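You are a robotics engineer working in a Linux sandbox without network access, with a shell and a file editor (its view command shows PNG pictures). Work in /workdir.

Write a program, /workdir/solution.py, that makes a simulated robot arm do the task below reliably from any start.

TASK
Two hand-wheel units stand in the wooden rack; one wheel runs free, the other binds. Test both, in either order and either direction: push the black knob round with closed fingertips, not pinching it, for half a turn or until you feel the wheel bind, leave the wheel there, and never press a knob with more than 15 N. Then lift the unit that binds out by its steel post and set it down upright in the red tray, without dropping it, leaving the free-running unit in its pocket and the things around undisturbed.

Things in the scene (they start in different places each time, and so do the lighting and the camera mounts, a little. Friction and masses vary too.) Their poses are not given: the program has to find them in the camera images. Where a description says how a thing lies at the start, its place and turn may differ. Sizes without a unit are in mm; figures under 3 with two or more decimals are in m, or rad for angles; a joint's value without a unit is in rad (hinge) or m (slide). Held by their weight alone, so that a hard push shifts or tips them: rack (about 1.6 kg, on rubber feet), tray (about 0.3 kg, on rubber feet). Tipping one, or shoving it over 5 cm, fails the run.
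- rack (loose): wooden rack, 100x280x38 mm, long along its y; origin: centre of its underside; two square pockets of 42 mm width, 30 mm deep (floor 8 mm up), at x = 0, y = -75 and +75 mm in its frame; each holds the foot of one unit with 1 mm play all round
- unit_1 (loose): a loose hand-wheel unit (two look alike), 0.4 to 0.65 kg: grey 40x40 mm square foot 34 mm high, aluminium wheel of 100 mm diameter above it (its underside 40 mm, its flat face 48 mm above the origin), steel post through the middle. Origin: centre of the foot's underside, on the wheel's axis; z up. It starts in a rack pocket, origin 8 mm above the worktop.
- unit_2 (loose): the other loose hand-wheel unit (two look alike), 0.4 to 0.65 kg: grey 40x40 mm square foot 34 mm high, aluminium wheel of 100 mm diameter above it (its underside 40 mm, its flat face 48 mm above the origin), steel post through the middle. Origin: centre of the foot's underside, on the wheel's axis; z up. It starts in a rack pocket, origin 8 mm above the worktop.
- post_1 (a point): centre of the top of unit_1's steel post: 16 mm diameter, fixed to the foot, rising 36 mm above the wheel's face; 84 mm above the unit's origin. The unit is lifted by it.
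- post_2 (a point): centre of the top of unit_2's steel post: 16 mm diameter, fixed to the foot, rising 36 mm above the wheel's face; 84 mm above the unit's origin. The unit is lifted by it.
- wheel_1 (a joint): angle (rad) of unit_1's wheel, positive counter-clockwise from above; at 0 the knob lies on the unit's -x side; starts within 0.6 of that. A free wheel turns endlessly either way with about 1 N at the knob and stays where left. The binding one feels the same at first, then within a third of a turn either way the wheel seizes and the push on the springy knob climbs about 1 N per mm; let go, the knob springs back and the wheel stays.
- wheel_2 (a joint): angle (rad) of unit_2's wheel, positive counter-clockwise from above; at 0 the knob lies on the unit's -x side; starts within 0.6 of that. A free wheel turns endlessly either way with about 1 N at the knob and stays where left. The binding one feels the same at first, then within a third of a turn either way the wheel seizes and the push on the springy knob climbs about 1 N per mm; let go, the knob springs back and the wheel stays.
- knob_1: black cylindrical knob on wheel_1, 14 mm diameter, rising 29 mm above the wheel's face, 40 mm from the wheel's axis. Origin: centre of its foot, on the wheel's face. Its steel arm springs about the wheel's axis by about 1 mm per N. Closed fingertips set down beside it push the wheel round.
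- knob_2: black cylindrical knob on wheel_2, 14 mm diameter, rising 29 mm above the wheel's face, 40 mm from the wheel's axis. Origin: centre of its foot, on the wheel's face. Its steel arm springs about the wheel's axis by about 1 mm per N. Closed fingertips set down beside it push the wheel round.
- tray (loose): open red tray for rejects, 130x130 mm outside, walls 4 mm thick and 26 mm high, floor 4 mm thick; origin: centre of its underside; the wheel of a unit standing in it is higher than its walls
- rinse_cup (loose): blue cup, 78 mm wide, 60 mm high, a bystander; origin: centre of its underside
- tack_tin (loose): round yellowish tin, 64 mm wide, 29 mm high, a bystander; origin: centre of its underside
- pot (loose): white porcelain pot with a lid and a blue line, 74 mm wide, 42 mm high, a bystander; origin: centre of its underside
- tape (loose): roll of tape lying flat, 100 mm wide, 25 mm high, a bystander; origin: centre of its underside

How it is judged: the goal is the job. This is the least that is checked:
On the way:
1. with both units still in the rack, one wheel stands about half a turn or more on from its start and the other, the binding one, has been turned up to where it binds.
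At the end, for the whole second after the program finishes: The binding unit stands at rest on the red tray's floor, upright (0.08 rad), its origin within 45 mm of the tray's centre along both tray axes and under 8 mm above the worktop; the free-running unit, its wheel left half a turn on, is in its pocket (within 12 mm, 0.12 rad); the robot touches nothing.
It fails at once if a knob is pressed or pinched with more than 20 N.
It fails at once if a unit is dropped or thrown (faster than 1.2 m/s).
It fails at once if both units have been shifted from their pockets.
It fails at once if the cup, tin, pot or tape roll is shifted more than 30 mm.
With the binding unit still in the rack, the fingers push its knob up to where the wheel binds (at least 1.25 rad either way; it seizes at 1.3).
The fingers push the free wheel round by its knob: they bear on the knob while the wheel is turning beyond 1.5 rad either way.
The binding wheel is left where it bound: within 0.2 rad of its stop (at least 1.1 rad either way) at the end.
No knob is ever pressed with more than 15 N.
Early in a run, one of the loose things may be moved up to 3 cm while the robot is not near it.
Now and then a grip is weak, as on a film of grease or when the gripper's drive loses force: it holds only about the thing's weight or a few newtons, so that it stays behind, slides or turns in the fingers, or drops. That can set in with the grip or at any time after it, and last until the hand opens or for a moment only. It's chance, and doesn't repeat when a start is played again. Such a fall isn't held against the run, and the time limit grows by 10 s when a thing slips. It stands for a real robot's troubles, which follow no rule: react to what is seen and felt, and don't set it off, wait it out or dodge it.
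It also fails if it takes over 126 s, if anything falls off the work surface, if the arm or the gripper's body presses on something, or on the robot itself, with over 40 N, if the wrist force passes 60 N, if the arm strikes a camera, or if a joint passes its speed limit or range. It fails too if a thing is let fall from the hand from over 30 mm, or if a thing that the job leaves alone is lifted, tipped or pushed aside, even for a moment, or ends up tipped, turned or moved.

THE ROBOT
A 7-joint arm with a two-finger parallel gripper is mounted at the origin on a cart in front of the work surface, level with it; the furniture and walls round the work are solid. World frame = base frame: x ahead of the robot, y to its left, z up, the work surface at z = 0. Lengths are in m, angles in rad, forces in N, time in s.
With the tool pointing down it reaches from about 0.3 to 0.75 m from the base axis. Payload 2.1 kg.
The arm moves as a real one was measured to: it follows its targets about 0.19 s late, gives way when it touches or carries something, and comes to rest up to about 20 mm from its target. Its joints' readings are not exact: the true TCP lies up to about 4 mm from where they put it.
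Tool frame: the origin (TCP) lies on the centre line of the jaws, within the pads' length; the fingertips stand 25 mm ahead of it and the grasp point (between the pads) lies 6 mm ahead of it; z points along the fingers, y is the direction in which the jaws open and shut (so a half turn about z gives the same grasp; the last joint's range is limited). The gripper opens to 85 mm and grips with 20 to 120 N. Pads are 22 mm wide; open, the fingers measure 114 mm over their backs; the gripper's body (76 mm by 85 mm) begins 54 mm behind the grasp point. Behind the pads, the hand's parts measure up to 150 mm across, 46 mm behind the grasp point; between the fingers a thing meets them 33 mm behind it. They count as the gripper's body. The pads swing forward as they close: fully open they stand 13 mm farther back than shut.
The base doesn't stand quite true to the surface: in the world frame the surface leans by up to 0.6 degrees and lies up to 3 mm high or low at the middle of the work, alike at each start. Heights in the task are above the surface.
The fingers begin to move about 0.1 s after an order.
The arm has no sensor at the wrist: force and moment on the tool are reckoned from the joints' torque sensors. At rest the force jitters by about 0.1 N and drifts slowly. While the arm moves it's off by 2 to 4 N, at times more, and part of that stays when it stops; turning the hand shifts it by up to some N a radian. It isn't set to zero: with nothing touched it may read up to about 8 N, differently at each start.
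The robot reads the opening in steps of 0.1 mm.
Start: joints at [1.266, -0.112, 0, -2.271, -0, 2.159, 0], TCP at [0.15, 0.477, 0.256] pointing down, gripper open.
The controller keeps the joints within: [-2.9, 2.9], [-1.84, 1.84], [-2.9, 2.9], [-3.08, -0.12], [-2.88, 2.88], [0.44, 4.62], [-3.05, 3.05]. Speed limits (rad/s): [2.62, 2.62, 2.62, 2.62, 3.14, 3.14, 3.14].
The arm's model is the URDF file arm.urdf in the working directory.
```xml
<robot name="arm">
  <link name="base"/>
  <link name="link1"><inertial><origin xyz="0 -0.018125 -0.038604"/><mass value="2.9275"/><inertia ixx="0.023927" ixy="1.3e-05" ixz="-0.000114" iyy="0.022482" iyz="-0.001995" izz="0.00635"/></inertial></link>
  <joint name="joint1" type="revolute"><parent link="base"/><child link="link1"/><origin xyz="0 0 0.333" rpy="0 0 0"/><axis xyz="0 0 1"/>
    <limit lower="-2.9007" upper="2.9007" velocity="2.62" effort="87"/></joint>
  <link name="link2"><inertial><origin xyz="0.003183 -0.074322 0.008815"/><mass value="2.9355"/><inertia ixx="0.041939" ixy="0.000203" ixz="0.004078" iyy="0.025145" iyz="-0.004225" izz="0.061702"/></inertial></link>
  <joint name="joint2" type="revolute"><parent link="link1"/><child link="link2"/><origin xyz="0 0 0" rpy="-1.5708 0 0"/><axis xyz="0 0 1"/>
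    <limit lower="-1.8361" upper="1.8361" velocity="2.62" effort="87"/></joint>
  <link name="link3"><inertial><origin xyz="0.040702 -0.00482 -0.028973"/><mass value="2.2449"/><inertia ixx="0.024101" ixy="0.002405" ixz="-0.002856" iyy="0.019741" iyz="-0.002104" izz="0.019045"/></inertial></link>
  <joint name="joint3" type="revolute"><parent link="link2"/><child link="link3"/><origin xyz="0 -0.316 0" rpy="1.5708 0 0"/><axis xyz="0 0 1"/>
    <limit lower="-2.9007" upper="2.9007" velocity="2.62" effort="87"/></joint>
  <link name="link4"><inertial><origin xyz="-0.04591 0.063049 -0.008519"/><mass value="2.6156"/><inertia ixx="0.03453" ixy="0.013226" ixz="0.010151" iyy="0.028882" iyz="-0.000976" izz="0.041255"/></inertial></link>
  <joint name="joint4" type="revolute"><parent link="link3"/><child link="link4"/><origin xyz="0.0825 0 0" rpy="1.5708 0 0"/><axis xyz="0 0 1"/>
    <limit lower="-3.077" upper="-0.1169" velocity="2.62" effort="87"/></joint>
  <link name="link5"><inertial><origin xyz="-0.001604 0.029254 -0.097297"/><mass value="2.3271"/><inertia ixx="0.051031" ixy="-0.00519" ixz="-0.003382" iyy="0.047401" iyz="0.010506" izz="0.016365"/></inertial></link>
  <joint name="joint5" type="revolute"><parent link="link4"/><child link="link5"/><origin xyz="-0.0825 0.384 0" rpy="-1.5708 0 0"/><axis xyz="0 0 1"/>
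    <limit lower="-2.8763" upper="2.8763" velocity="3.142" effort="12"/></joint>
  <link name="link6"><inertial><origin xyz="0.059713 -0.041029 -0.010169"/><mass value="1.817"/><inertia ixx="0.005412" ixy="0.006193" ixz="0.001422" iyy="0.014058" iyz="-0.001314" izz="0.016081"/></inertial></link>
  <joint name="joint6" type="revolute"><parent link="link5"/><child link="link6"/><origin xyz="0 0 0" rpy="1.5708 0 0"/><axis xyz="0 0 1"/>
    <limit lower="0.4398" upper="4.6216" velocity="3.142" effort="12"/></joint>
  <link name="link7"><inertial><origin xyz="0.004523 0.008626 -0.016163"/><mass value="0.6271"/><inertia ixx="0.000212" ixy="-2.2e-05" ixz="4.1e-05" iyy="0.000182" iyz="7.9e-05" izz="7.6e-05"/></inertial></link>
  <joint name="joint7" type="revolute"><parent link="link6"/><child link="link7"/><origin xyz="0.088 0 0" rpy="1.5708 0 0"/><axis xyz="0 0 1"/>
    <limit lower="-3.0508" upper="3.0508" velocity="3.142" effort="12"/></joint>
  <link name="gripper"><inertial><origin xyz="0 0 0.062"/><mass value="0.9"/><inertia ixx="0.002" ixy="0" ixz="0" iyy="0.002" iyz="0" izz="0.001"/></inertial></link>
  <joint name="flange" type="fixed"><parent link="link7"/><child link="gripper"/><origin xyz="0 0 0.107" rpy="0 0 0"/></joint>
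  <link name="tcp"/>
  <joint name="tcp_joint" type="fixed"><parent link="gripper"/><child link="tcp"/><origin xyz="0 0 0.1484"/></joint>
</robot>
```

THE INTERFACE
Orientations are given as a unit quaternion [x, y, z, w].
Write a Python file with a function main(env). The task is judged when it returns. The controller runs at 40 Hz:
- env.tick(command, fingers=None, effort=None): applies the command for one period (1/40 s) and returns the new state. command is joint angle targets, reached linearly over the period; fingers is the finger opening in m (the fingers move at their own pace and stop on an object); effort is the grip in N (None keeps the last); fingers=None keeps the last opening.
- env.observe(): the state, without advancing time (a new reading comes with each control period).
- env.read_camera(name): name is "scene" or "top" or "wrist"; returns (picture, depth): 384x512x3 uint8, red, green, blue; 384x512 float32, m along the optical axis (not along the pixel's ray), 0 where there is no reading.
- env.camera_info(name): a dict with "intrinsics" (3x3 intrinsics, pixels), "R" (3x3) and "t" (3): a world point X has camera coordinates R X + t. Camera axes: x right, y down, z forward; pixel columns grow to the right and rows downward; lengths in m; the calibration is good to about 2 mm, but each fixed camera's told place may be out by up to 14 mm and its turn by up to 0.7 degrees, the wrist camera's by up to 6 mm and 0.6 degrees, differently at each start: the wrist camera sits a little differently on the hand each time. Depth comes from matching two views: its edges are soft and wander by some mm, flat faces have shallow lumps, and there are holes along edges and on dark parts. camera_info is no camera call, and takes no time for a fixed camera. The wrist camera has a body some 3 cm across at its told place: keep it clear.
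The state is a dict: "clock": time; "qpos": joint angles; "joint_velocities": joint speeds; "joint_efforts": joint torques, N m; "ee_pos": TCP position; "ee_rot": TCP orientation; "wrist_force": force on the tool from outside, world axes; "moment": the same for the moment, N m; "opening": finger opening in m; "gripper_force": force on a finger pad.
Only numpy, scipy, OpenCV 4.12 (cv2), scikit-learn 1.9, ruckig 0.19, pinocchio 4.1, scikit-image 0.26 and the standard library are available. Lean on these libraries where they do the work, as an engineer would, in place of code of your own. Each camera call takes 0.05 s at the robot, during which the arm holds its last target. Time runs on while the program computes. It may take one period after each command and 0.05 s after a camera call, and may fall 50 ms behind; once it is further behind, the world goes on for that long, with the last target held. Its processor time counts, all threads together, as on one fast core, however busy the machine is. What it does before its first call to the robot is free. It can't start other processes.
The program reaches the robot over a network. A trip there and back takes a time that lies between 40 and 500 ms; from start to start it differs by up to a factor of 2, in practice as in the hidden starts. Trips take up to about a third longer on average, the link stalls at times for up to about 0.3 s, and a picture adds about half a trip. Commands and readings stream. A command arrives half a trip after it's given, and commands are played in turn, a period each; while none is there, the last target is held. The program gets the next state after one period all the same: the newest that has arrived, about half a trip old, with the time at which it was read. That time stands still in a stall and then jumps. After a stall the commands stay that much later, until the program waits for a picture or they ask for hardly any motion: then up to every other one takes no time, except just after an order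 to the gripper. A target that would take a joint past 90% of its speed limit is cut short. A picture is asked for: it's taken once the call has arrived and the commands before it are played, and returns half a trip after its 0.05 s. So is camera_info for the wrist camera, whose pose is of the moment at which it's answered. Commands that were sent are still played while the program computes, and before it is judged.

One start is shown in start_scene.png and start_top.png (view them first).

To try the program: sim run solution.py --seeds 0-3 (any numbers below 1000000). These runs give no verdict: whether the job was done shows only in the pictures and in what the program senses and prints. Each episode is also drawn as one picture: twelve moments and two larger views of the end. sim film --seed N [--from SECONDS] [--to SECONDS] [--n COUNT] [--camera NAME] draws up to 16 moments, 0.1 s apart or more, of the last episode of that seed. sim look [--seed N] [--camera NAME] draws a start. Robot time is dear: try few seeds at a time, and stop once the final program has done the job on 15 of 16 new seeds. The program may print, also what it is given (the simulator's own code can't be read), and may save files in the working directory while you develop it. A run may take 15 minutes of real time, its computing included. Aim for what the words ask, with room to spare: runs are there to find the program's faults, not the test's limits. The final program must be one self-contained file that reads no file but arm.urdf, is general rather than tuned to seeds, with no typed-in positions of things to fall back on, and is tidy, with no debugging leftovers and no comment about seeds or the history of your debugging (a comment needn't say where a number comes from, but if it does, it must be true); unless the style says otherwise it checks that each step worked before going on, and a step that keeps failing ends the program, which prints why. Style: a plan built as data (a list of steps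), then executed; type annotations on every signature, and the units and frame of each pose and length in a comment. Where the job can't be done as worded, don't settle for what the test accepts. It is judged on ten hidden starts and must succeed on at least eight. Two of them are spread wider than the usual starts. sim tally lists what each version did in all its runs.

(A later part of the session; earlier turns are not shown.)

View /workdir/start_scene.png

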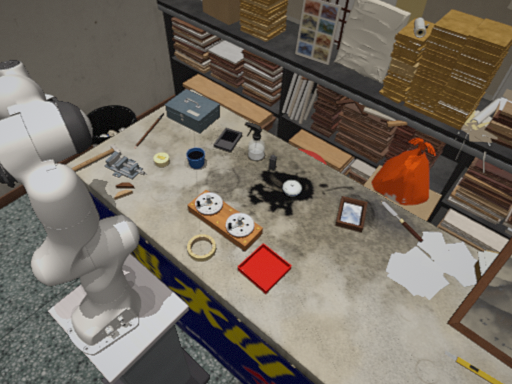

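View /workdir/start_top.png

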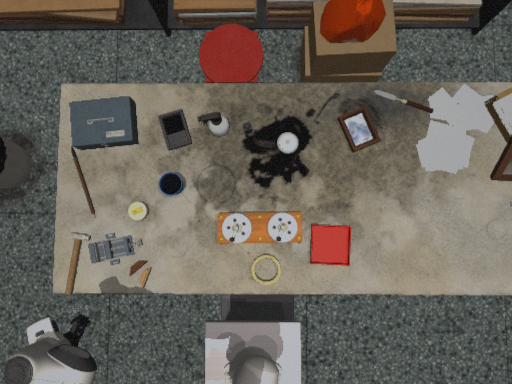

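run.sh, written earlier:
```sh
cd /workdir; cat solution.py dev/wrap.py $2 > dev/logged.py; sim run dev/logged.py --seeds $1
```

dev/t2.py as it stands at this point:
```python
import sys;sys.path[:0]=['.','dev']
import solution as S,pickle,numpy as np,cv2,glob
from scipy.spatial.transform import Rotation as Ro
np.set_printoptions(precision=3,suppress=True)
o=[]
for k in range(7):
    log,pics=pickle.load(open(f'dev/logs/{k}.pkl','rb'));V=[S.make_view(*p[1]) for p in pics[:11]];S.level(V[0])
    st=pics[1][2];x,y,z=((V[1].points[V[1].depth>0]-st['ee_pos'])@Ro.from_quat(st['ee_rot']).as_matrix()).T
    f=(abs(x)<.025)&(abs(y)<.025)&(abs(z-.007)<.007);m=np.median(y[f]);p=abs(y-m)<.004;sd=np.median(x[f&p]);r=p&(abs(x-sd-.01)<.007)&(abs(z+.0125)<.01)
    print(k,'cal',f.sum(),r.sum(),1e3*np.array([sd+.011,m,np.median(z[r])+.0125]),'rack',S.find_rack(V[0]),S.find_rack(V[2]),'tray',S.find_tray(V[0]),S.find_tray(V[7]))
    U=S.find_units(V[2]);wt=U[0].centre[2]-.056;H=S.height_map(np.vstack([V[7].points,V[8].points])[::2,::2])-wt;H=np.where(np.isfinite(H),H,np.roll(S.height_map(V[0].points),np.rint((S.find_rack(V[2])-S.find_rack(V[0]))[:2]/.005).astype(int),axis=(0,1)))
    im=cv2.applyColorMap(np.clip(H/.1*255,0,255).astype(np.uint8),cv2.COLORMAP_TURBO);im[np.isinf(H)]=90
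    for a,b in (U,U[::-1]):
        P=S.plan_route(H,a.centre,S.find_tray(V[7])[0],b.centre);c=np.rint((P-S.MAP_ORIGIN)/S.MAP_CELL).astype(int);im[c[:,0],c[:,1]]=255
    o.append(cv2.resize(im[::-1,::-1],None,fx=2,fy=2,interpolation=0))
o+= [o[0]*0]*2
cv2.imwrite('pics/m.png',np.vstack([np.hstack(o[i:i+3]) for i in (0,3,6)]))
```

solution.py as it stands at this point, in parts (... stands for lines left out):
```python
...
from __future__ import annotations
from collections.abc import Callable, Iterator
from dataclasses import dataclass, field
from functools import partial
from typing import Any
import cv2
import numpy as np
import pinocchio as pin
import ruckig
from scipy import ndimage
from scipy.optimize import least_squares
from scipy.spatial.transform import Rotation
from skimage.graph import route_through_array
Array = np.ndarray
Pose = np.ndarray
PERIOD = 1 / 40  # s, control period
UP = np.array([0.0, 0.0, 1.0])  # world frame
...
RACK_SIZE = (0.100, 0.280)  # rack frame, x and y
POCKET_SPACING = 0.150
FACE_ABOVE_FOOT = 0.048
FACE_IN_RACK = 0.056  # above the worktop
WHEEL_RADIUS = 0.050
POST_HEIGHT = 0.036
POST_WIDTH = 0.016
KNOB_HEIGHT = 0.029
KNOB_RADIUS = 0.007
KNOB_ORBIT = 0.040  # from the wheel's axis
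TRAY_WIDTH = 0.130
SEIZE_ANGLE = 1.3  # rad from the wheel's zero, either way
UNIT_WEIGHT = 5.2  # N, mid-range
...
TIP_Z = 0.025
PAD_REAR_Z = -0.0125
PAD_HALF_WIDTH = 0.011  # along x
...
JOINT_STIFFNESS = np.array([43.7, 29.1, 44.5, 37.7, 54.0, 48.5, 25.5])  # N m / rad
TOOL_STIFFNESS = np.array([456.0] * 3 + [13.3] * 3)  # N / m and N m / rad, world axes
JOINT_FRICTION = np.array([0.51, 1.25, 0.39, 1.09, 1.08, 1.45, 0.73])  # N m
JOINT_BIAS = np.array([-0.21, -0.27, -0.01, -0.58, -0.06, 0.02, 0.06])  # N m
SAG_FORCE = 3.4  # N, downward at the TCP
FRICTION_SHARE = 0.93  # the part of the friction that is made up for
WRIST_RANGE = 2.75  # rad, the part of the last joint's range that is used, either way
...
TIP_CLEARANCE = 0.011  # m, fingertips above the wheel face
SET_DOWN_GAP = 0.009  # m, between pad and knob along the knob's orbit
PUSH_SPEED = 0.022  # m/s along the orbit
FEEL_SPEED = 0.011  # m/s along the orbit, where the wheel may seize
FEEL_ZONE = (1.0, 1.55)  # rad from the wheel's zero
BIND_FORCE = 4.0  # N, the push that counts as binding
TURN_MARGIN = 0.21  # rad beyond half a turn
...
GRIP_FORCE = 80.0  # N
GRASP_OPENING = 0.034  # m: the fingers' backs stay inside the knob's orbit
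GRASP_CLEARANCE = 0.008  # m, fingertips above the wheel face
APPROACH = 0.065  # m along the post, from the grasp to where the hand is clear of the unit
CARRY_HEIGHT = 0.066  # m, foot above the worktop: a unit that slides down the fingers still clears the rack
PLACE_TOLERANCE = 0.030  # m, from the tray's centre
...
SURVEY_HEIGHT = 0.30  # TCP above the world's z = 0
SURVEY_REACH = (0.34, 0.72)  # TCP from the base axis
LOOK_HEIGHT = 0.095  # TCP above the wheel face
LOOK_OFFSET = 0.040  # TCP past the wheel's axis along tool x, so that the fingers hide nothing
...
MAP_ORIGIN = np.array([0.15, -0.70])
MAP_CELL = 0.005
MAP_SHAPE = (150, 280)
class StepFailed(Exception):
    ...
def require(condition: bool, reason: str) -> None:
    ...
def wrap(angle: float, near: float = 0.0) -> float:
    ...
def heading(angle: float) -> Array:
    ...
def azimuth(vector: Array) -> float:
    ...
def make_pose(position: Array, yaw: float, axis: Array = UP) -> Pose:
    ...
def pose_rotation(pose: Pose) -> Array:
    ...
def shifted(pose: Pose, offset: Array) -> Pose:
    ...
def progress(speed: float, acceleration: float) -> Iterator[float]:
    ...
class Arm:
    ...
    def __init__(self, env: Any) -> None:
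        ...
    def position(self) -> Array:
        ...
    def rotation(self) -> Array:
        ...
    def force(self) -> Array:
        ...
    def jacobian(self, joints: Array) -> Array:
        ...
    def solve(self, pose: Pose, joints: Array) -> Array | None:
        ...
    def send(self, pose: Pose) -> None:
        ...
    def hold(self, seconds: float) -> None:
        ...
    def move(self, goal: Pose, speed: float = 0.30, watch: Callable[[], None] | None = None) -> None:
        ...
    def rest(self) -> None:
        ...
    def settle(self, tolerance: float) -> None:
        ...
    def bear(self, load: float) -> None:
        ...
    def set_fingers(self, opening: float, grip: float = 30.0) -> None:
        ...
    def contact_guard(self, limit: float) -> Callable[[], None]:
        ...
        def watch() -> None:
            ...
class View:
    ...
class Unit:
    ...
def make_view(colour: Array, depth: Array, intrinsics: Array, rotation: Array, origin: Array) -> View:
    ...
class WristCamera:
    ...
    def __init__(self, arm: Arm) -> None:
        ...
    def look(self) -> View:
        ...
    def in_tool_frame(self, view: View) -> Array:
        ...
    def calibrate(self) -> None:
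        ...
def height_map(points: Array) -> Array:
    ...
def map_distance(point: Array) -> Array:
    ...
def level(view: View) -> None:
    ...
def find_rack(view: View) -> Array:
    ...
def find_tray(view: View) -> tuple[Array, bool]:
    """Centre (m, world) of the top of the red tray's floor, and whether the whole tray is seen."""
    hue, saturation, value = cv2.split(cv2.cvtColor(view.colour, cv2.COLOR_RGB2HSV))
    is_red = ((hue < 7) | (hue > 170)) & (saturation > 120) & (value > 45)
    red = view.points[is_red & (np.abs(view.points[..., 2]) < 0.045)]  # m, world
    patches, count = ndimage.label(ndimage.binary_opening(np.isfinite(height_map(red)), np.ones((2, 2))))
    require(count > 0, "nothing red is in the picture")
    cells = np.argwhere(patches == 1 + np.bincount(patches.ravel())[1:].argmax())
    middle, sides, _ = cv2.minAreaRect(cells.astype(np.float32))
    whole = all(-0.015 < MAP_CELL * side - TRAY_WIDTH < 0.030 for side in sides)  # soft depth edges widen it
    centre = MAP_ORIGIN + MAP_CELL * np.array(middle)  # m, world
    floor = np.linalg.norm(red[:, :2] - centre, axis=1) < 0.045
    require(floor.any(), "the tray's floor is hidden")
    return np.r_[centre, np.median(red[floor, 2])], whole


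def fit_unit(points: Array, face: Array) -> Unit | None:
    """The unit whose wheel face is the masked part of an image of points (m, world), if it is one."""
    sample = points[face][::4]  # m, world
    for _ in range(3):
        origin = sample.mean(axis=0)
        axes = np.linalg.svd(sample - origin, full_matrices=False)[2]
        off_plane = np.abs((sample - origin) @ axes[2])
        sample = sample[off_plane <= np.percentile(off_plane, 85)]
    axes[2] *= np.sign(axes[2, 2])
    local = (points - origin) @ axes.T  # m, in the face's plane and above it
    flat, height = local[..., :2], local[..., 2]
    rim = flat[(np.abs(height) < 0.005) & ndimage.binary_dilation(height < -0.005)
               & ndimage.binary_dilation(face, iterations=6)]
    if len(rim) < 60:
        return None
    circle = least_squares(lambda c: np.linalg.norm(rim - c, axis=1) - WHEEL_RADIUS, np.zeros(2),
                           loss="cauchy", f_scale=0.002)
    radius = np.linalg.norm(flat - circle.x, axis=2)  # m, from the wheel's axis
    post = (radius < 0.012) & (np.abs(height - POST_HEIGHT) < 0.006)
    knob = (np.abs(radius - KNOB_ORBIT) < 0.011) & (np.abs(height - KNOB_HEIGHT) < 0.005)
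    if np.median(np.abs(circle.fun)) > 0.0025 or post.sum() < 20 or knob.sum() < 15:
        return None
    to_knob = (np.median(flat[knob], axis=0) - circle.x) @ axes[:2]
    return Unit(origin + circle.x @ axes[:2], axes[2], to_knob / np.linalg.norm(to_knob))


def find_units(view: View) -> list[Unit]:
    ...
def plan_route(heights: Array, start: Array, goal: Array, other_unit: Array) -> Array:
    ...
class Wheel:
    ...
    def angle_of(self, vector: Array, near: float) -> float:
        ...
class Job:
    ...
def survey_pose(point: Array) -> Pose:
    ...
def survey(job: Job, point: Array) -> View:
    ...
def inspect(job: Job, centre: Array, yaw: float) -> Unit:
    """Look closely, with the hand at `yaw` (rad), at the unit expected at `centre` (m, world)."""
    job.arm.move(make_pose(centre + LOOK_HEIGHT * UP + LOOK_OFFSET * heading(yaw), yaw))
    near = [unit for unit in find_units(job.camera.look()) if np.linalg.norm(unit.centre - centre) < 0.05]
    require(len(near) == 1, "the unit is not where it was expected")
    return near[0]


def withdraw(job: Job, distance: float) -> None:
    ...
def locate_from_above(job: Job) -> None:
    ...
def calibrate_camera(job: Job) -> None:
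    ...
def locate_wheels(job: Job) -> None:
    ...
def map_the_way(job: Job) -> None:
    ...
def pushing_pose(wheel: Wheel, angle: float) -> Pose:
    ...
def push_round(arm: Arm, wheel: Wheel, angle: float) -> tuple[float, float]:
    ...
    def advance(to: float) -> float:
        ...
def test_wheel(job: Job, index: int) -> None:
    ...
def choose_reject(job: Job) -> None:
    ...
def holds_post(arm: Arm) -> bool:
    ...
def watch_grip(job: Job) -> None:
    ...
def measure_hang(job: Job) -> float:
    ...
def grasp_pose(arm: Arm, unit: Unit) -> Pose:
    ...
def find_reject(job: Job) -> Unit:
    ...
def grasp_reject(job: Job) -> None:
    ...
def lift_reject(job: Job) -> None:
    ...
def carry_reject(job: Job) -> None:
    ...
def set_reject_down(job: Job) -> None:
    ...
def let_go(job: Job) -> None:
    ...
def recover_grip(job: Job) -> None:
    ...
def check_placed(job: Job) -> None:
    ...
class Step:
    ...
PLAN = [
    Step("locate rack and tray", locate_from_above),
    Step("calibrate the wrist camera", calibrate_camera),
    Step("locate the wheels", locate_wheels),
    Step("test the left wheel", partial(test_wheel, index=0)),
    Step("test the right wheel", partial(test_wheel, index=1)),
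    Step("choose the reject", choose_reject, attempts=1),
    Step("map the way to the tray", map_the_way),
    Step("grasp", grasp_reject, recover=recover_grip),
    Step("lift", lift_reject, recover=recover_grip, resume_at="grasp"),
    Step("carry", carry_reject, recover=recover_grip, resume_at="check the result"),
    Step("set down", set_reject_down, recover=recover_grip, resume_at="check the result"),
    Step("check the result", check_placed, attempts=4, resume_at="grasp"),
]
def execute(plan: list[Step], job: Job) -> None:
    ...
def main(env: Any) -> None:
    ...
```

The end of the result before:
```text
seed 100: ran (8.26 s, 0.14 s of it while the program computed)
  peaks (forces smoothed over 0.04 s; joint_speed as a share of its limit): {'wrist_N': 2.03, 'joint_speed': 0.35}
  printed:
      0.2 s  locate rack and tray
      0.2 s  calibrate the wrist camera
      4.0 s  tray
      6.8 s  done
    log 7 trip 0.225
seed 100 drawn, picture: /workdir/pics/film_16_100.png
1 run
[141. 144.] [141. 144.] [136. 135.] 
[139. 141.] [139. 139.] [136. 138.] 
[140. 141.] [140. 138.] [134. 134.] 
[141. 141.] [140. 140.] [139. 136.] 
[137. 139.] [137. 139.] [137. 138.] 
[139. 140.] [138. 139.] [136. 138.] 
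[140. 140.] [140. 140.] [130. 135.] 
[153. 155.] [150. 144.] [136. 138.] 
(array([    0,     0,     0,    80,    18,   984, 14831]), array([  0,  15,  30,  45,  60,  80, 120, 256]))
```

```bash
cd /workdir; sed -i 's/(value > 45)/(value > 60)/; s/# soft depth edges widen it/# blurred edges widen it/; s/TRAY_WIDTH < 0.030 for/TRAY_WIDTH < 0.035 for/' solution.py; python - <<'E'
import sys;sys.path[:0]=['.','dev']
import solution as S,pickle,numpy as np,cv2
o=cv2.minAreaRect
def f(c):r=o(c);print(np.round(np.array(r[1])*5),end=' ');return r
cv2.minAreaRect=f
for k in range(8):
    log,pics=pickle.load(open(f'dev/logs/{k}.pkl','rb'));print(S.find_tray(S.make_view(*pics[7 if k<7 else 2][1])))
E
sim run solution.py --seeds 200-203
```

```text
[141. 139.] (array([ 0.56778622, -0.20545967,  0.00184048]), True)
[139. 139.] (array([ 0.48528305, -0.28849056,  0.00566028]), True)
[140. 138.] (array([ 0.41300917, -0.24769726,  0.00440764]), True)
[140. 140.] (array([ 0.53071636, -0.32742123,  0.00429101]), True)
[137. 139.] (array([ 0.49268871, -0.40066038,  0.00172583]), True)
[138. 139.] (array([ 0.42301723, -0.40379309,  0.00485674]), True)
[140. 140.] (array([ 0.565     , -0.33      ,  0.00596341]), True)
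[145. 140.] (array([ 0.61671349, -0.23575844,  0.00649167]), True)
seed 200: ran (73.34 s, 0.6 s of it while the program computed)
  peaks (forces smoothed over 0.04 s; joint_speed as a share of its limit): {'wrist_N': 6.46, 'joint_speed': 0.54}
  printed:
      0.3 s  locate rack and tray
      0.3 s  calibrate the wrist camera
      4.3 s  locate the wheels
      5.7 s  test the left wheel
      from 0.06 to 1.32 rad; hardest push 6.1 N; knob sprang back 9.5 mm
     23.2 s  test the right wheel
      from 0.46 to 3.74 rad; hardest push 1.0 N; knob sprang back 1.6 mm
     43.2 s  choose the reject
     43.2 s  map the way to the tray
     49.9 s  grasp
      failed: the unit is not where it was expected
     56.8 s  grasp
      failed: the unit is not where it was expected
     64.2 s  grasp
      failed: the unit is not where it was expected
    Giving up: 'grasp' failed 3 times, last because the unit is not where it was expected
seed 201: ran (65.23 s, 0.5 s of it while the program computed)
  peaks (forces smoothed over 0.04 s; joint_speed as a share of its limit): {'wrist_N': 6.38, 'joint_speed': 0.73}
  printed:
      0.1 s  locate rack and tray
      0.1 s  calibrate the wrist camera
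      3.8 s  locate the wheels
      4.9 s  test the left wheel
      from 0.40 to 1.30 rad; hardest push 5.9 N; knob sprang back 7.7 mm
     20.4 s  test the right wheel
      from 0.60 to 3.84 rad; hardest push 0.9 N; knob sprang back 2.2 mm
     39.1 s  choose the reject
     39.1 s  map the way to the tray
     43.9 s  grasp
      failed: the unit is not where it was expected
     50.1 s  grasp
      failed: the unit is not where it was expected
     56.9 s  grasp
      failed: the unit is not where it was expected
    Giving up: 'grasp' failed 3 times, last because the unit is not where it was expected
seed 202: ran (70.67 s, 0.39 s of it while the program computed)
  peaks (forces smoothed over 0.04 s; joint_speed as a share of its limit): {'wrist_N': 6.12, 'joint_speed': 0.45}
  printed:
      0.2 s  locate rack and tray
      0.2 s  calibrate the wrist camera
      4.0 s  locate the wheels
      5.1 s  test the left wheel
      from 0.12 to 3.36 rad; hardest push 0.9 N; knob sprang back 3.6 mm
     24.2 s  test the right wheel
      from 0.03 to 1.31 rad; hardest push 5.8 N; knob sprang back 8.6 mm
     39.9 s  choose the reject
     39.9 s  map the way to the tray
     44.6 s  grasp
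     54.7 s  lift
     58.9 s  carry
     63.0 s  set down
     67.6 s  check the result
      foot [-2.7  0.8 -1.8] mm from the centre of the tray's floor; tilt 0.005 rad
     69.2 s  done
seed 203: ran (72.92 s, 0.39 s of it while the program computed)
  peaks (forces smoothed over 0.04 s; joint_speed as a share of its limit): {'wrist_N': 7.12, 'joint_speed': 0.47}
  printed:
      0.1 s  locate rack and tray
      0.1 s  calibrate the wrist camera
      3.9 s  locate the wheels
      5.0 s  test the left wheel
      from 0.30 to 1.31 rad; hardest push 6.7 N; knob sprang back 9.4 mm
     20.7 s  test the right wheel
      from 0.37 to 3.61 rad; hardest push 1.8 N; knob sprang back 1.8 mm
     39.9 s  choose the reject
     39.9 s  map the way to the tray
     45.2 s  grasp
     55.2 s  lift
     59.4 s  carry
     65.2 s  set down
     69.8 s  check the result
      foot [-2.6  0.  -0.9] mm from the centre of the tray's floor; tilt 0.009 rad
     71.5 s  done
seed 200 drawn, picture: /workdir/pics/film_20_200.png
seed 201 drawn, picture: /workdir/pics/film_20_201.png
seed 202 drawn, picture: /workdir/pics/film_20_202.png
seed 203 drawn, picture: /workdir/pics/film_20_203.png
4 run
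```

```bash
cd /workdir; sim film --seed 200 --from 52.5 --to 54.5 --n 4 --camera wrist; sim film --seed 201 --from 46 --to 48 --n 4 --camera wrist; python -c "
import cv2,numpy as np,glob
f=sorted(glob.glob('pics/part_*_20[01].png'));print(f);cv2.imwrite('pics/m.png',np.vstack([cv2.imread(x) for x in f]))"
```

View /workdir/pics/m.png

```text
picture: /workdir/pics/part_1_200.png
picture: /workdir/pics/part_2_201.png
['pics/part_1_200.png', 'pics/part_2_201.png']
```

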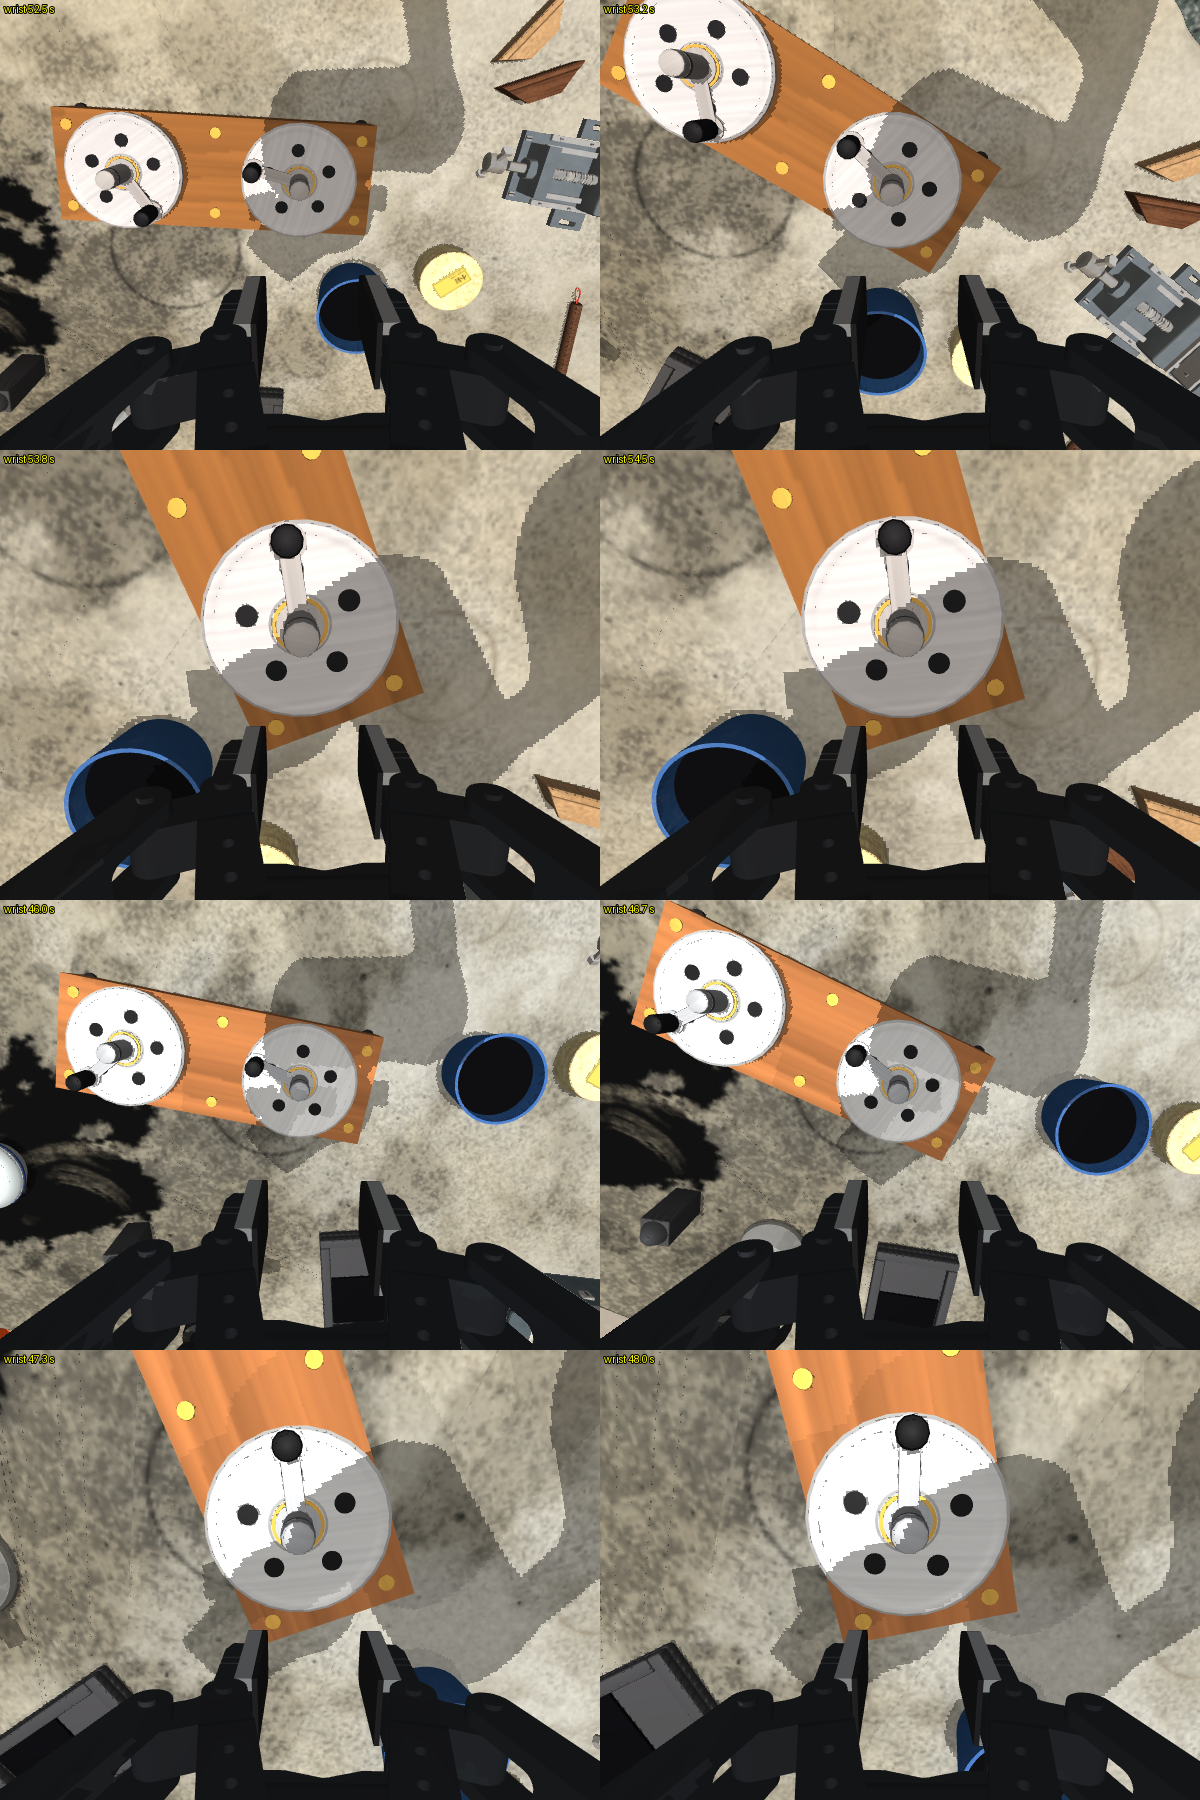

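```bash
cd /workdir; echo 'PLAN[7]=Step("grasp",grasp_reject,attempts=1);del PLAN[8:]; del PLAN[4]; PLAN[4]=Step("x",lambda j:(setattr(j,"reject",j.wheels[0].unit.centre),setattr(j,"keeper",j.wheels[1].unit.centre))); del PLAN[5]' > dev/probe.py; bash dev/run.sh 201 dev/probe.py; cat > dev/t3.py <<'E'
import sys;sys.path[:0]=['.','dev']
import solution as S,pickle,numpy as np,cv2
from scipy import ndimage
log,pics=pickle.load(open(f'dev/logs/{sys.argv[1]}.pkl','rb'));v=S.make_view(*pics[int(sys.argv[2])][1])
pixel=v.depth/v.focal;step=cv2.morphologyEx(v.depth,cv2.MORPH_GRADIENT,np.ones((3,3)))
p,_=ndimage.label((step<6*pixel)&(v.points[...,2]>.012));sh=np.bincount(p.ravel(),pixel.ravel()**2)/(np.pi*.0025);print(np.round(sh[sh>.1],2),S.find_units(v))
h=cv2.applyColorMap(np.clip((np.nan_to_num(v.points[...,2])+.02)/.14*255,0,255).astype(np.uint8),cv2.COLORMAP_TURBO);h[v.depth==0]=0
c=np.random.default_rng(0).integers(0,255,(p.max()+1,3)).astype(np.uint8);c[0]=0
cv2.imwrite('pics/m.png',np.hstack([v.colour[...,::-1],h,c[p]]))
E
python dev/t3.py 8 -1
```

View /workdir/pics/m.png

```text
seed 201: ran (31.96 s, 0.35 s of it while the program computed)
  peaks (forces smoothed over 0.04 s; joint_speed as a share of its limit): {'wrist_N': 6.39, 'joint_speed': 0.46}
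  printed:
      0.1 s  locate rack and tray
      0.1 s  calibrate the wrist camera
      3.8 s  locate the wheels
      4.9 s  test the left wheel
      from 0.40 to 1.31 rad; hardest push 6.0 N; knob sprang back 7.1 mm
     20.4 s  x
     20.4 s  grasp
     30.3 s  done
    log 8 trip 0.1417
seed 201 drawn, picture: /workdir/pics/film_21_201.png
1 run
[7.78 0.42 0.83 0.15 0.1 ] [Unit(centre=array([0.59075904, 0.10004586, 0.03828087]), axis=array([-0.00258821,  0.00221656,  0.99999419]), knob=array([-0.05556798,  0.99845212, -0.00235697])), Unit(centre=array([0.58767068, 0.14883868, 0.05495481]), axis=array([-0.00112921,  0.00630376,  0.99997949]), knob=array([-0.17282569, -0.98493407,  0.00601376]))]
```

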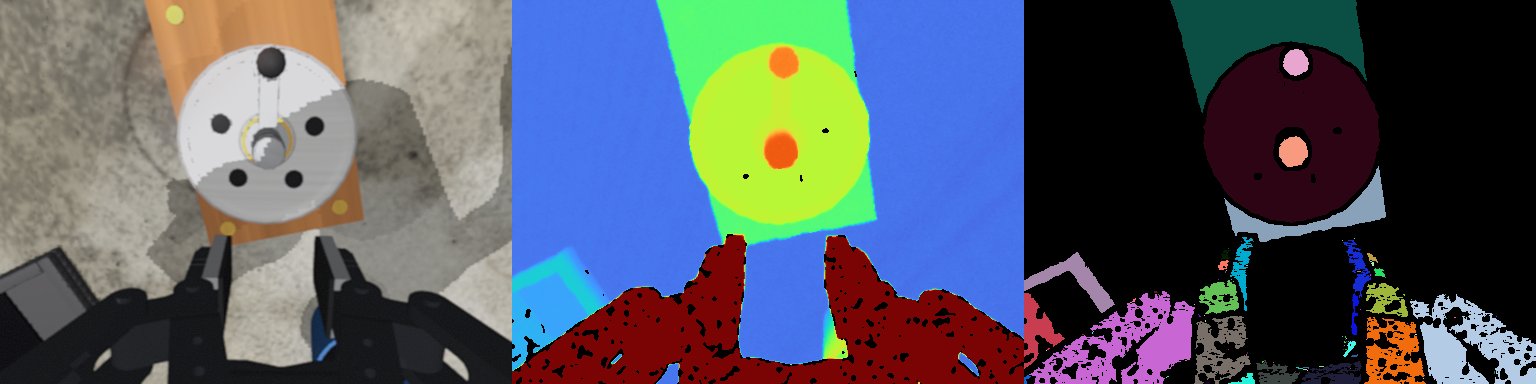

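```bash
cd /workdir; python - <<'E'
s=open('solution.py').read()
def rep(a,b):
    global s
    assert s.count(a)==1,a
    s=s.replace(a,b)
rep('''    if np.median(np.abs(circle.fun)) > 0.0025 or post.sum() < 20 or knob.sum() < 15:
        return None
''','''    disc = (radius < WHEEL_RADIUS) & (height > -0.005) & (height < POST_HEIGHT)
    is_round = np.median(np.abs(circle.fun)) < 0.0025 and np.mean(radius[face] < WHEEL_RADIUS + 0.004) > 0.9
    if not is_round or (disc & face).sum() < 0.55 * disc.sum() or post.sum() < 20 or knob.sum() < 15:
        return None
''')
rep('''    require(len(near) == 1, "the unit is not where it was expected")
    return near[0]
''','''    require(len(near) > 0, "the unit is not where it was expected")
    return min(near, key=lambda unit: np.linalg.norm(unit.centre - centre))
''')
open('solution.py','w').write(s)
open('dev/dbg.py','w').write(s.replace("    if not is_round or","    REC.append((np.median(np.abs(circle.fun))*1e3,np.mean(radius[face] < WHEEL_RADIUS + 0.004),(disc&face).sum()/max(1,disc.sum()),post.sum(),knob.sum(),origin[2],len(rim)))\n    if not is_round or")+"\nREC=[]\n")
E
cat > dev/t4.py <<'E'
import sys;sys.path[:0]=['.','dev']
import dbg as S,pickle,numpy as np
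np.set_printoptions(precision=3,suppress=True,linewidth=150,threshold=99999)
R=[]
for k in range(9):
    log,pics=pickle.load(open(f'dev/logs/{k}.pkl','rb'))
    for i,p in enumerate(pics[1:],1):
        S.REC.clear();S.find_units(S.make_view(*p[1]));R+=[(k,i,*r,log[p[0]-1][5]>0) for r in S.REC]
R=np.array(R);R=R[R[:,-1]==0];ok=(R[:,2]<2.5)&(R[:,3]>.9)&(R[:,4]>=.55)&(R[:,5]>=20)&(R[:,6]>=15)
print('accepted',ok.sum(),'\n',np.percentile(R[ok][:,2:9],[0,5,50,100],axis=0));print(R[ok][np.argsort(R[ok][:,4])[:5]])
N=R[~ok];print('rejected',len(N));print(N[(N[:,2]<3.5)&(N[:,5]>0)&(N[:,6]>0)]);print('face-height rejected');print(N[abs(N[:,7]-.056)<.008])
E
python dev/t4.py
```

```text
accepted 118 
 [[  0.331   1.      0.771 139.    105.      0.048 159.   ]
 [  0.409   1.      0.853 235.    152.7     0.052 272.7  ]
 [  0.711   1.      0.878 284.5   203.      0.056 291.   ]
 [  1.194   1.      0.904 979.    762.      0.063 492.   ]]
[[  6.     16.      0.331   1.      0.771 565.    651.      0.058 317.      0.   ]
 [  6.     15.      0.493   1.      0.795 139.    179.      0.052 159.      0.   ]
 [  7.      1.      0.843   1.      0.837 265.    179.      0.059 282.      0.   ]
 [  3.      2.      1.194   1.      0.847 279.    179.      0.056 289.      0.   ]
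 [  8.      5.      0.505   1.      0.849 285.    203.      0.055 296.      0.   ]]
rejected 164
[[  2.     10.      1.404   0.99    0.411  46.     88.      0.04  177.      0.   ]
 [  8.      6.      1.757   0.984   0.484  42.     94.      0.038 198.      0.   ]]
face-height rejected
[[  0.      6.      0.283   1.      0.976   0.      0.      0.055 209.      0.   ]
 [  0.      7.      0.516   1.      0.931 361.      0.      0.053 184.      0.   ]
 [  1.     10.      0.323   1.      0.895   0.     21.      0.056 123.      0.   ]
 [  2.      6.      0.313   1.      0.929   0.    489.      0.057 188.      0.   ]
 [  3.      6.      0.253   1.      0.972   0.      0.      0.054 185.      0.   ]
 [  3.      9.      3.342   0.95    0.996   0.      0.      0.058 183.      0.   ]
 [  4.      4.      0.296   1.      0.968   0.      0.      0.053 211.      0.   ]
 [  5.      4.      0.255   1.      0.984   0.      0.      0.058 205.      0.   ]
 [  6.      1.      2.574   1.      0.719   0.      0.      0.05   65.      0.   ]
 [  6.      4.      0.239   1.      0.984   0.      0.      0.057 186.      0.   ]
 [  7.      1.      2.335   1.      0.688   0.      0.      0.048  69.      0.   ]
 [  8.      4.      0.382   1.      0.928   0.    340.      0.055 280.      0.   ]]
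```

```bash
cd /workdir; python - <<'E'
s=open('solution.py').read()
a=s.index("    is_round = ");b=s.index("    to_knob = ")
s=s[:a]+'''    is_disc = np.median(np.abs(circle.fun)) < 0.0025 and (disc & face).sum() > 0.62 * disc.sum()
    if not is_disc or post.sum() < 20 or knob.sum() < 15:
        return None
'''+s[b:]
open('solution.py','w').write(s)
E
cat > dev/f.sh <<'E'
sim run solution.py --seeds $1 | tee -a dev/final.txt | grep -E "^seed [0-9]+:|peaks|from|failed|foot|Giving|Error|Traceback|done"
E
bash dev/f.sh 200; bash dev/f.sh 300-303
```

```text
seed 200: ran (83.58 s, 0.54 s of it while the program computed)
  peaks (forces smoothed over 0.04 s; joint_speed as a share of its limit): {'wrist_N': 6.53, 'joint_speed': 0.5}
      from 0.06 to 1.34 rad; hardest push 6.2 N; knob sprang back 8.5 mm
      from 0.46 to 3.75 rad; hardest push 1.5 N; knob sprang back 1.2 mm
      foot [-1.6 -0.1 -1.2] mm from the centre of the tray's floor; tilt 0.012 rad
     82.1 s  done
seed 300: ran (72.7 s, 0.48 s of it while the program computed)
  peaks (forces smoothed over 0.04 s; joint_speed as a share of its limit): {'wrist_N': 7.06, 'joint_speed': 0.5}
      from 0.53 to 3.79 rad; hardest push 1.0 N; knob sprang back 2.0 mm
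      from 0.20 to 1.31 rad; hardest push 6.4 N; knob sprang back 11.3 mm
      foot [-2.5 -0.4 -1.1] mm from the centre of the tray's floor; tilt 0.009 rad
     71.2 s  done
seed 301: ran (75.78 s, 0.47 s of it while the program computed)
  peaks (forces smoothed over 0.04 s; joint_speed as a share of its limit): {'wrist_N': 7.78, 'joint_speed': 0.5}
      from 0.21 to 3.46 rad; hardest push 1.7 N; knob sprang back 2.2 mm
      from 0.27 to 1.31 rad; hardest push 6.0 N; knob sprang back 9.5 mm
      foot [-3.2  2.3 -2.2] mm from the centre of the tray's floor; tilt 0.005 rad
     74.3 s  done
seed 302: ran (81.5 s, 0.47 s of it while the program computed)
  peaks (forces smoothed over 0.04 s; joint_speed as a share of its limit): {'wrist_N': 6.59, 'joint_speed': 0.47}
      from 0.02 to 1.31 rad; hardest push 6.0 N; knob sprang back 9.8 mm
      from 0.46 to 3.73 rad; hardest push 1.1 N; knob sprang back 1.9 mm
      foot [-2.3 -0.8 -2.9] mm from the centre of the tray's floor; tilt 0.003 rad
     79.9 s  done
seed 303: ran (73.83 s, 0.41 s of it while the program computed)
  peaks (forces smoothed over 0.04 s; joint_speed as a share of its limit): {'wrist_N': 7.57, 'joint_speed': 0.49}
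      from 0.09 to 3.34 rad; hardest push 0.9 N; knob sprang back 2.0 mm
      from 0.38 to 1.32 rad; hardest push 5.7 N; knob sprang back 8.5 mm
      foot [-3.5  2.1 -0.8] mm from the centre of the tray's floor; tilt 0.012 rad
     72.3 s  done
```

```bash
cd /workdir; cat > dev/t5.py <<'E'
import sys;sys.path[:0]=['.','dev']
import solution as S,numpy as np,collections,pickle
st=pickle.load(open('dev/p0_0.pkl','rb'))['s']
class E:
    def observe(s):return st
    def tick(s,q,f,e):
        if s.q is not None:s.v=max(s.v,(abs(q-s.q)*40/np.array([2.62]*4+[3.14]*3)).max())
        s.q=q;return st
rng=np.random.default_rng(0);bad=[];mis=[];vs=[]
for n in range(150):
    e=E();e.q=None;e.v=0;a=S.Arm(e);c=np.r_[rng.uniform(.38,.70),rng.uniform(-.22,.3),.056];yaw=rng.uniform(-.9,.9);th=rng.uniform(-.6,.6)
    tr=S.heading(rng.uniform(-1,-.3))*rng.uniform(.4,.75)
    w=S.Wheel(S.Unit(c,S.UP,S.heading(np.pi+yaw+th)),np.pi+yaw,np.sign(th),abs(th),abs(th))
    look=lambda c,y:a.move(S.make_pose(c+S.LOOK_HEIGHT*S.UP+S.LOOK_OFFSET*S.heading(y),y))
    try:
        k='survey';a.move(S.survey_pose(c),.4);k='look';look(c,S.pushing_pose(w,w.angle)[3]);k='push';a.move(S.pushing_pose(w,w.angle-.22));m=0
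        for t in np.arange(w.angle-.22,w.angle+3.36,.014):
            a.send(S.pushing_pose(w,t));m=max(m,abs(S.wrap(a.pose[3]-w.zero-w.direction*(t+np.pi/2))))
        mis.append(m);k='look2';look(c,a.pose[3]);k='tray';a.move(S.survey_pose(tr),.4);a.move(S.survey_pose(c),.4)
        k='grasp';u=S.Unit(c,S.UP,S.heading(w.zero+1.3*w.direction));g=S.grasp_pose(a,u);look(c,g[3]);a.move(g)
        k='place';y=g[3]+S.azimuth(tr)-S.azimuth(c);a.move(S.make_pose(tr+.15*S.UP,y));a.move(S.make_pose(tr+.08*S.UP,y));k='check';look(tr+.05*S.UP,y);vs.append(e.v)
    except S.StepFailed as f:bad.append((k,round(np.hypot(*c[:2]),3),round(np.hypot(*tr[:2]),3)))
print(bad,np.percentile(mis,[50,90,100]),np.percentile(vs,[50,90,100]))
E
python dev/t5.py
```

```text
[] [0.29847176 0.29986265 0.78207195] [0.51555004 0.73914025 0.90850072]
```

```bash
cd /workdir; bash dev/f.sh 304-309
```

```text
seed 304: ran (71.84 s, 0.5 s of it while the program computed)
  peaks (forces smoothed over 0.04 s; joint_speed as a share of its limit): {'wrist_N': 6.06, 'joint_speed': 0.73}
      from 0.02 to 1.31 rad; hardest push 5.7 N; knob sprang back 9.3 mm
      from 0.54 to 3.80 rad; hardest push 1.0 N; knob sprang back 1.6 mm
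      foot [-1.4 -1.  -1.5] mm from the centre of the tray's floor; tilt 0.008 rad
     70.4 s  done
seed 305: ran (95.52 s, 0.78 s of it while the program computed)
  peaks (forces smoothed over 0.04 s; joint_speed as a share of its limit): {'wrist_N': 7.59, 'joint_speed': 0.58}
      from 0.52 to 3.77 rad; hardest push 1.1 N; knob sprang back 3.0 mm
      from 0.46 to 1.31 rad; hardest push 6.8 N; knob sprang back 9.9 mm
      failed: the unit slides in the fingers
      foot [-2.3  1.6 -0.8] mm from the centre of the tray's floor; tilt 0.004 rad
     94.0 s  done
seed 306: ran (78.26 s, 0.67 s of it while the program computed)
  peaks (forces smoothed over 0.04 s; joint_speed as a share of its limit): {'wrist_N': 7.2, 'joint_speed': 0.5}
      from 0.44 to 3.64 rad; hardest push 0.9 N; knob sprang back 3.3 mm
      from 0.02 to 1.31 rad; hardest push 6.7 N; knob sprang back 9.9 mm
      foot [-3.9 -0.6 -2.1] mm from the centre of the tray's floor; tilt 0.009 rad
     76.7 s  done
seed 307: ran (73.04 s, 0.39 s of it while the program computed)
  peaks (forces smoothed over 0.04 s; joint_speed as a share of its limit): {'wrist_N': 6.66, 'joint_speed': 0.54}
      from 0.45 to 3.71 rad; hardest push 1.0 N; knob sprang back 1.1 mm
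      from 0.34 to 1.31 rad; hardest push 6.1 N; knob sprang back 8.3 mm
      foot [-2.4 -1.3 -2.3] mm from the centre of the tray's floor; tilt 0.005 rad
     71.6 s  done
seed 308: ran (74.61 s, 0.53 s of it while the program computed)
  peaks (forces smoothed over 0.04 s; joint_speed as a share of its limit): {'wrist_N': 6.46, 'joint_speed': 0.53}
      from 0.03 to 1.31 rad; hardest push 5.8 N; knob sprang back 9.0 mm
      from 0.10 to 3.35 rad; hardest push 0.8 N; knob sprang back 1.7 mm
      foot [-2.1  0.2 -1.5] mm from the centre of the tray's floor; tilt 0.005 rad
     73.1 s  done
seed 309: ran (77.23 s, 0.69 s of it while the program computed)
  peaks (forces smoothed over 0.04 s; joint_speed as a share of its limit): {'wrist_N': 7.15, 'joint_speed': 0.5}
      from 0.43 to 1.31 rad; hardest push 6.6 N; knob sprang back 9.0 mm
      from 0.11 to 3.37 rad; hardest push 2.8 N; knob sprang back 2.8 mm
      foot [-3.1 -0.7 -3. ] mm from the centre of the tray's floor; tilt 0.006 rad
     75.7 s  done
```

```bash
cd /workdir; bash dev/f.sh 310-315; python - <<'E'
import cv2,glob,numpy as np
ims=[]
for s in range(300,316):
    im=cv2.imread(sorted(glob.glob(f'pics/film_*_{s}.png'))[-1]);t=np.hstack([cv2.resize(im[675:,:600],(240,180),interpolation=cv2.INTER_AREA),im[800:1025,690:1060][:180] if 0 else cv2.resize(im[790:1030,700:1050],(262,180),interpolation=cv2.INTER_AREA)])
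    cv2.putText(t,str(s),(5,172),0,.6,(255,255,0),2);ims.append(t)
cv2.imwrite('pics/m.png',np.vstack([np.hstack(ims[i:i+4]) for i in range(0,16,4)]))
E
```

View /workdir/pics/m.png

```text
seed 310: ran (76.06 s, 0.56 s of it while the program computed)
  peaks (forces smoothed over 0.04 s; joint_speed as a share of its limit): {'wrist_N': 6.49, 'joint_speed': 0.69}
      from 0.09 to 1.32 rad; hardest push 6.2 N; knob sprang back 8.8 mm
      from 0.26 to 3.55 rad; hardest push 1.8 N; knob sprang back 0.9 mm
      foot [-1.8  1.5 -1.6] mm from the centre of the tray's floor; tilt 0.008 rad
     74.5 s  done
seed 311: ran (72.76 s, 0.48 s of it while the program computed)
  peaks (forces smoothed over 0.04 s; joint_speed as a share of its limit): {'wrist_N': 6.48, 'joint_speed': 0.59}
      from 0.20 to 1.30 rad; hardest push 5.8 N; knob sprang back 8.9 mm
      from 0.50 to 3.78 rad; hardest push 1.2 N; knob sprang back 1.4 mm
      foot [-3.5  1.5 -2.2] mm from the centre of the tray's floor; tilt 0.009 rad
     71.3 s  done
seed 312: ran (77.64 s, 0.52 s of it while the program computed)
  peaks (forces smoothed over 0.04 s; joint_speed as a share of its limit): {'wrist_N': 6.57, 'joint_speed': 0.45}
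      from 0.17 to 3.43 rad; hardest push 1.0 N; knob sprang back 2.1 mm
      from 0.32 to 1.32 rad; hardest push 6.3 N; knob sprang back 8.2 mm
      foot [-4.7 -0.9 -1.2] mm from the centre of the tray's floor; tilt 0.012 rad
     76.2 s  done
seed 313: ran (70.78 s, 0.47 s of it while the program computed)
  peaks (forces smoothed over 0.04 s; joint_speed as a share of its limit): {'wrist_N': 6.4, 'joint_speed': 0.45}
      from 0.58 to 3.86 rad; hardest push 1.1 N; knob sprang back 1.5 mm
      from 0.47 to 1.32 rad; hardest push 5.7 N; knob sprang back 8.2 mm
      foot [-2.3  0.6 -1.7] mm from the centre of the tray's floor; tilt 0.010 rad
     69.3 s  done
seed 314: ran (74.72 s, 0.47 s of it while the program computed)
  peaks (forces smoothed over 0.04 s; joint_speed as a share of its limit): {'wrist_N': 6.59, 'joint_speed': 0.49}
      from 0.17 to 1.31 rad; hardest push 6.1 N; knob sprang back 8.2 mm
      from 0.34 to 3.58 rad; hardest push 2.0 N; knob sprang back 2.0 mm
      foot [-2.6 -1.2 -1.7] mm from the centre of the tray's floor; tilt 0.009 rad
     73.2 s  done
seed 315: ran (72.81 s, 0.41 s of it while the program computed)
  peaks (forces smoothed over 0.04 s; joint_speed as a share of its limit): {'wrist_N': 7.02, 'joint_speed': 0.72}
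      from 0.62 to 1.30 rad; hardest push 6.2 N; knob sprang back 8.4 mm
      from 0.32 to 3.56 rad; hardest push 2.2 N; knob sprang back 2.5 mm
      foot [-1.  -0.9 -1.6] mm from the centre of the tray's floor; tilt 0.008 rad
     71.2 s  done
```

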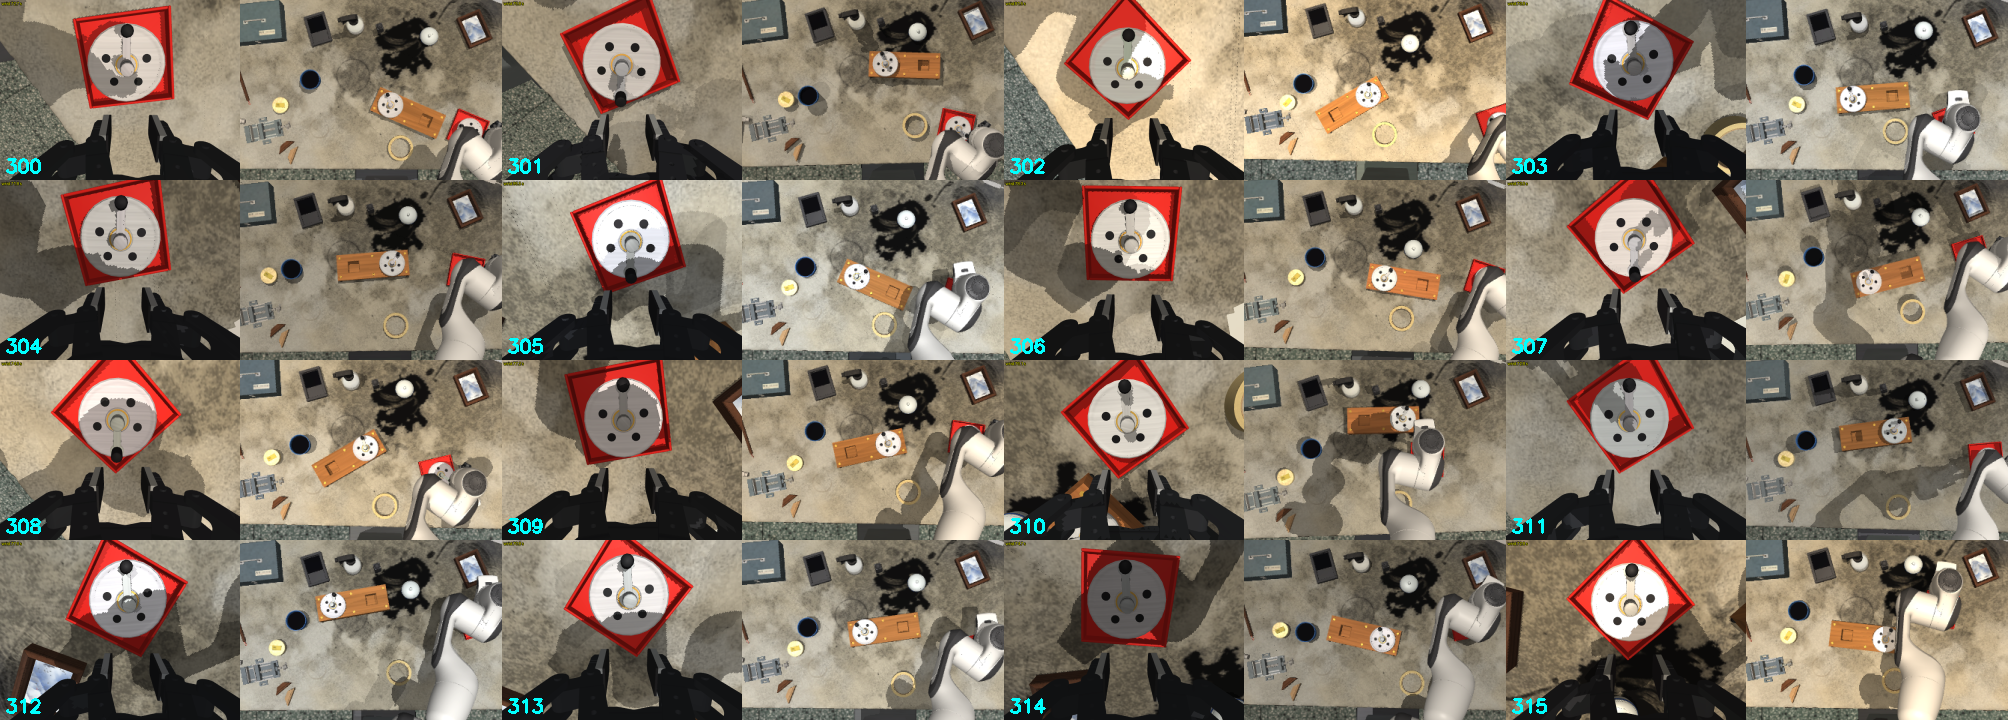

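```bash
cd /workdir; sim tally; python - <<'E'
import ast,re
src=open('solution.py').read();t=ast.parse(src)
print('unannotated',[f.name for f in ast.walk(t) if isinstance(f,ast.FunctionDef) and (f.returns is None or any(a.annotation is None and a.arg!='self' for a in f.args.args))])
print('unused',[n for n in re.findall(r'^([A-Z_]+) =',src,re.M)+re.findall(r'^def (\w+)',src,re.M) if len(re.findall(r'\b'+n+r'\b',src))<2],len(src.splitlines()),max(map(len,src.splitlines())))
E
grep -n -i -E "seed|debug|pickle|open\(" solution.py; rm -rf __pycache__
```

```text
version 1, dev/p0.py: 2 runs, on seeds 1-2; peak wrist force 0 N, highest fall 0 mm, largest shift of a thing to be left alone 0 mm
version 2, dev/p1.py: 1 runs, on seeds 2; peak wrist force 1 N, highest fall 0 mm, largest shift of a thing to be left alone 0 mm
version 3, dev/p2.py: 1 runs, on seeds 1; peak wrist force 1 N, highest fall 0 mm, largest shift of a thing to be left alone 0 mm
version 4, dev/logged.py: 1 runs, on seeds 2; peak wrist force 8 N, highest fall 0 mm, largest shift of a thing to be left alone 0 mm
version 5, dev/logged.py: 4 runs, on seeds 10-13; peak wrist force 7 N, highest fall 0 mm, largest shift of a thing to be left alone 0 mm
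version 6, dev/logged.py: 1 runs, on seeds 14; peak wrist force 7 N, highest fall 0 mm, largest shift of a thing to be left alone 0 mm
version 7, dev/logged.py: 1 runs, on seeds 15; peak wrist force 7 N, highest fall 23 mm, largest shift of a thing to be left alone 0 mm
version 8, solution.py: 4 runs, on seeds 100-103; peak wrist force 7 N, highest fall 0 mm, largest shift of a thing to be left alone 0 mm
version 9, dev/logged.py: 1 runs, on seeds 100; peak wrist force 2 N, highest fall 0 mm, largest shift of a thing to be left alone 0 mm
version 10, solution.py: 4 runs, on seeds 200-203; peak wrist force 7 N, highest fall 0 mm, largest shift of a thing to be left alone 0 mm
version 11, dev/logged.py: 1 runs, on seeds 201; peak wrist force 6 N, highest fall 0 mm, largest shift of a thing to be left alone 0 mm
version 12, solution.py as it stands: 17 runs, on seeds 200,300-315; peak wrist force 8 N, highest fall 0 mm, largest shift of a thing to be left alone 0 mm
unannotated []
unused ['main'] 856 116
```

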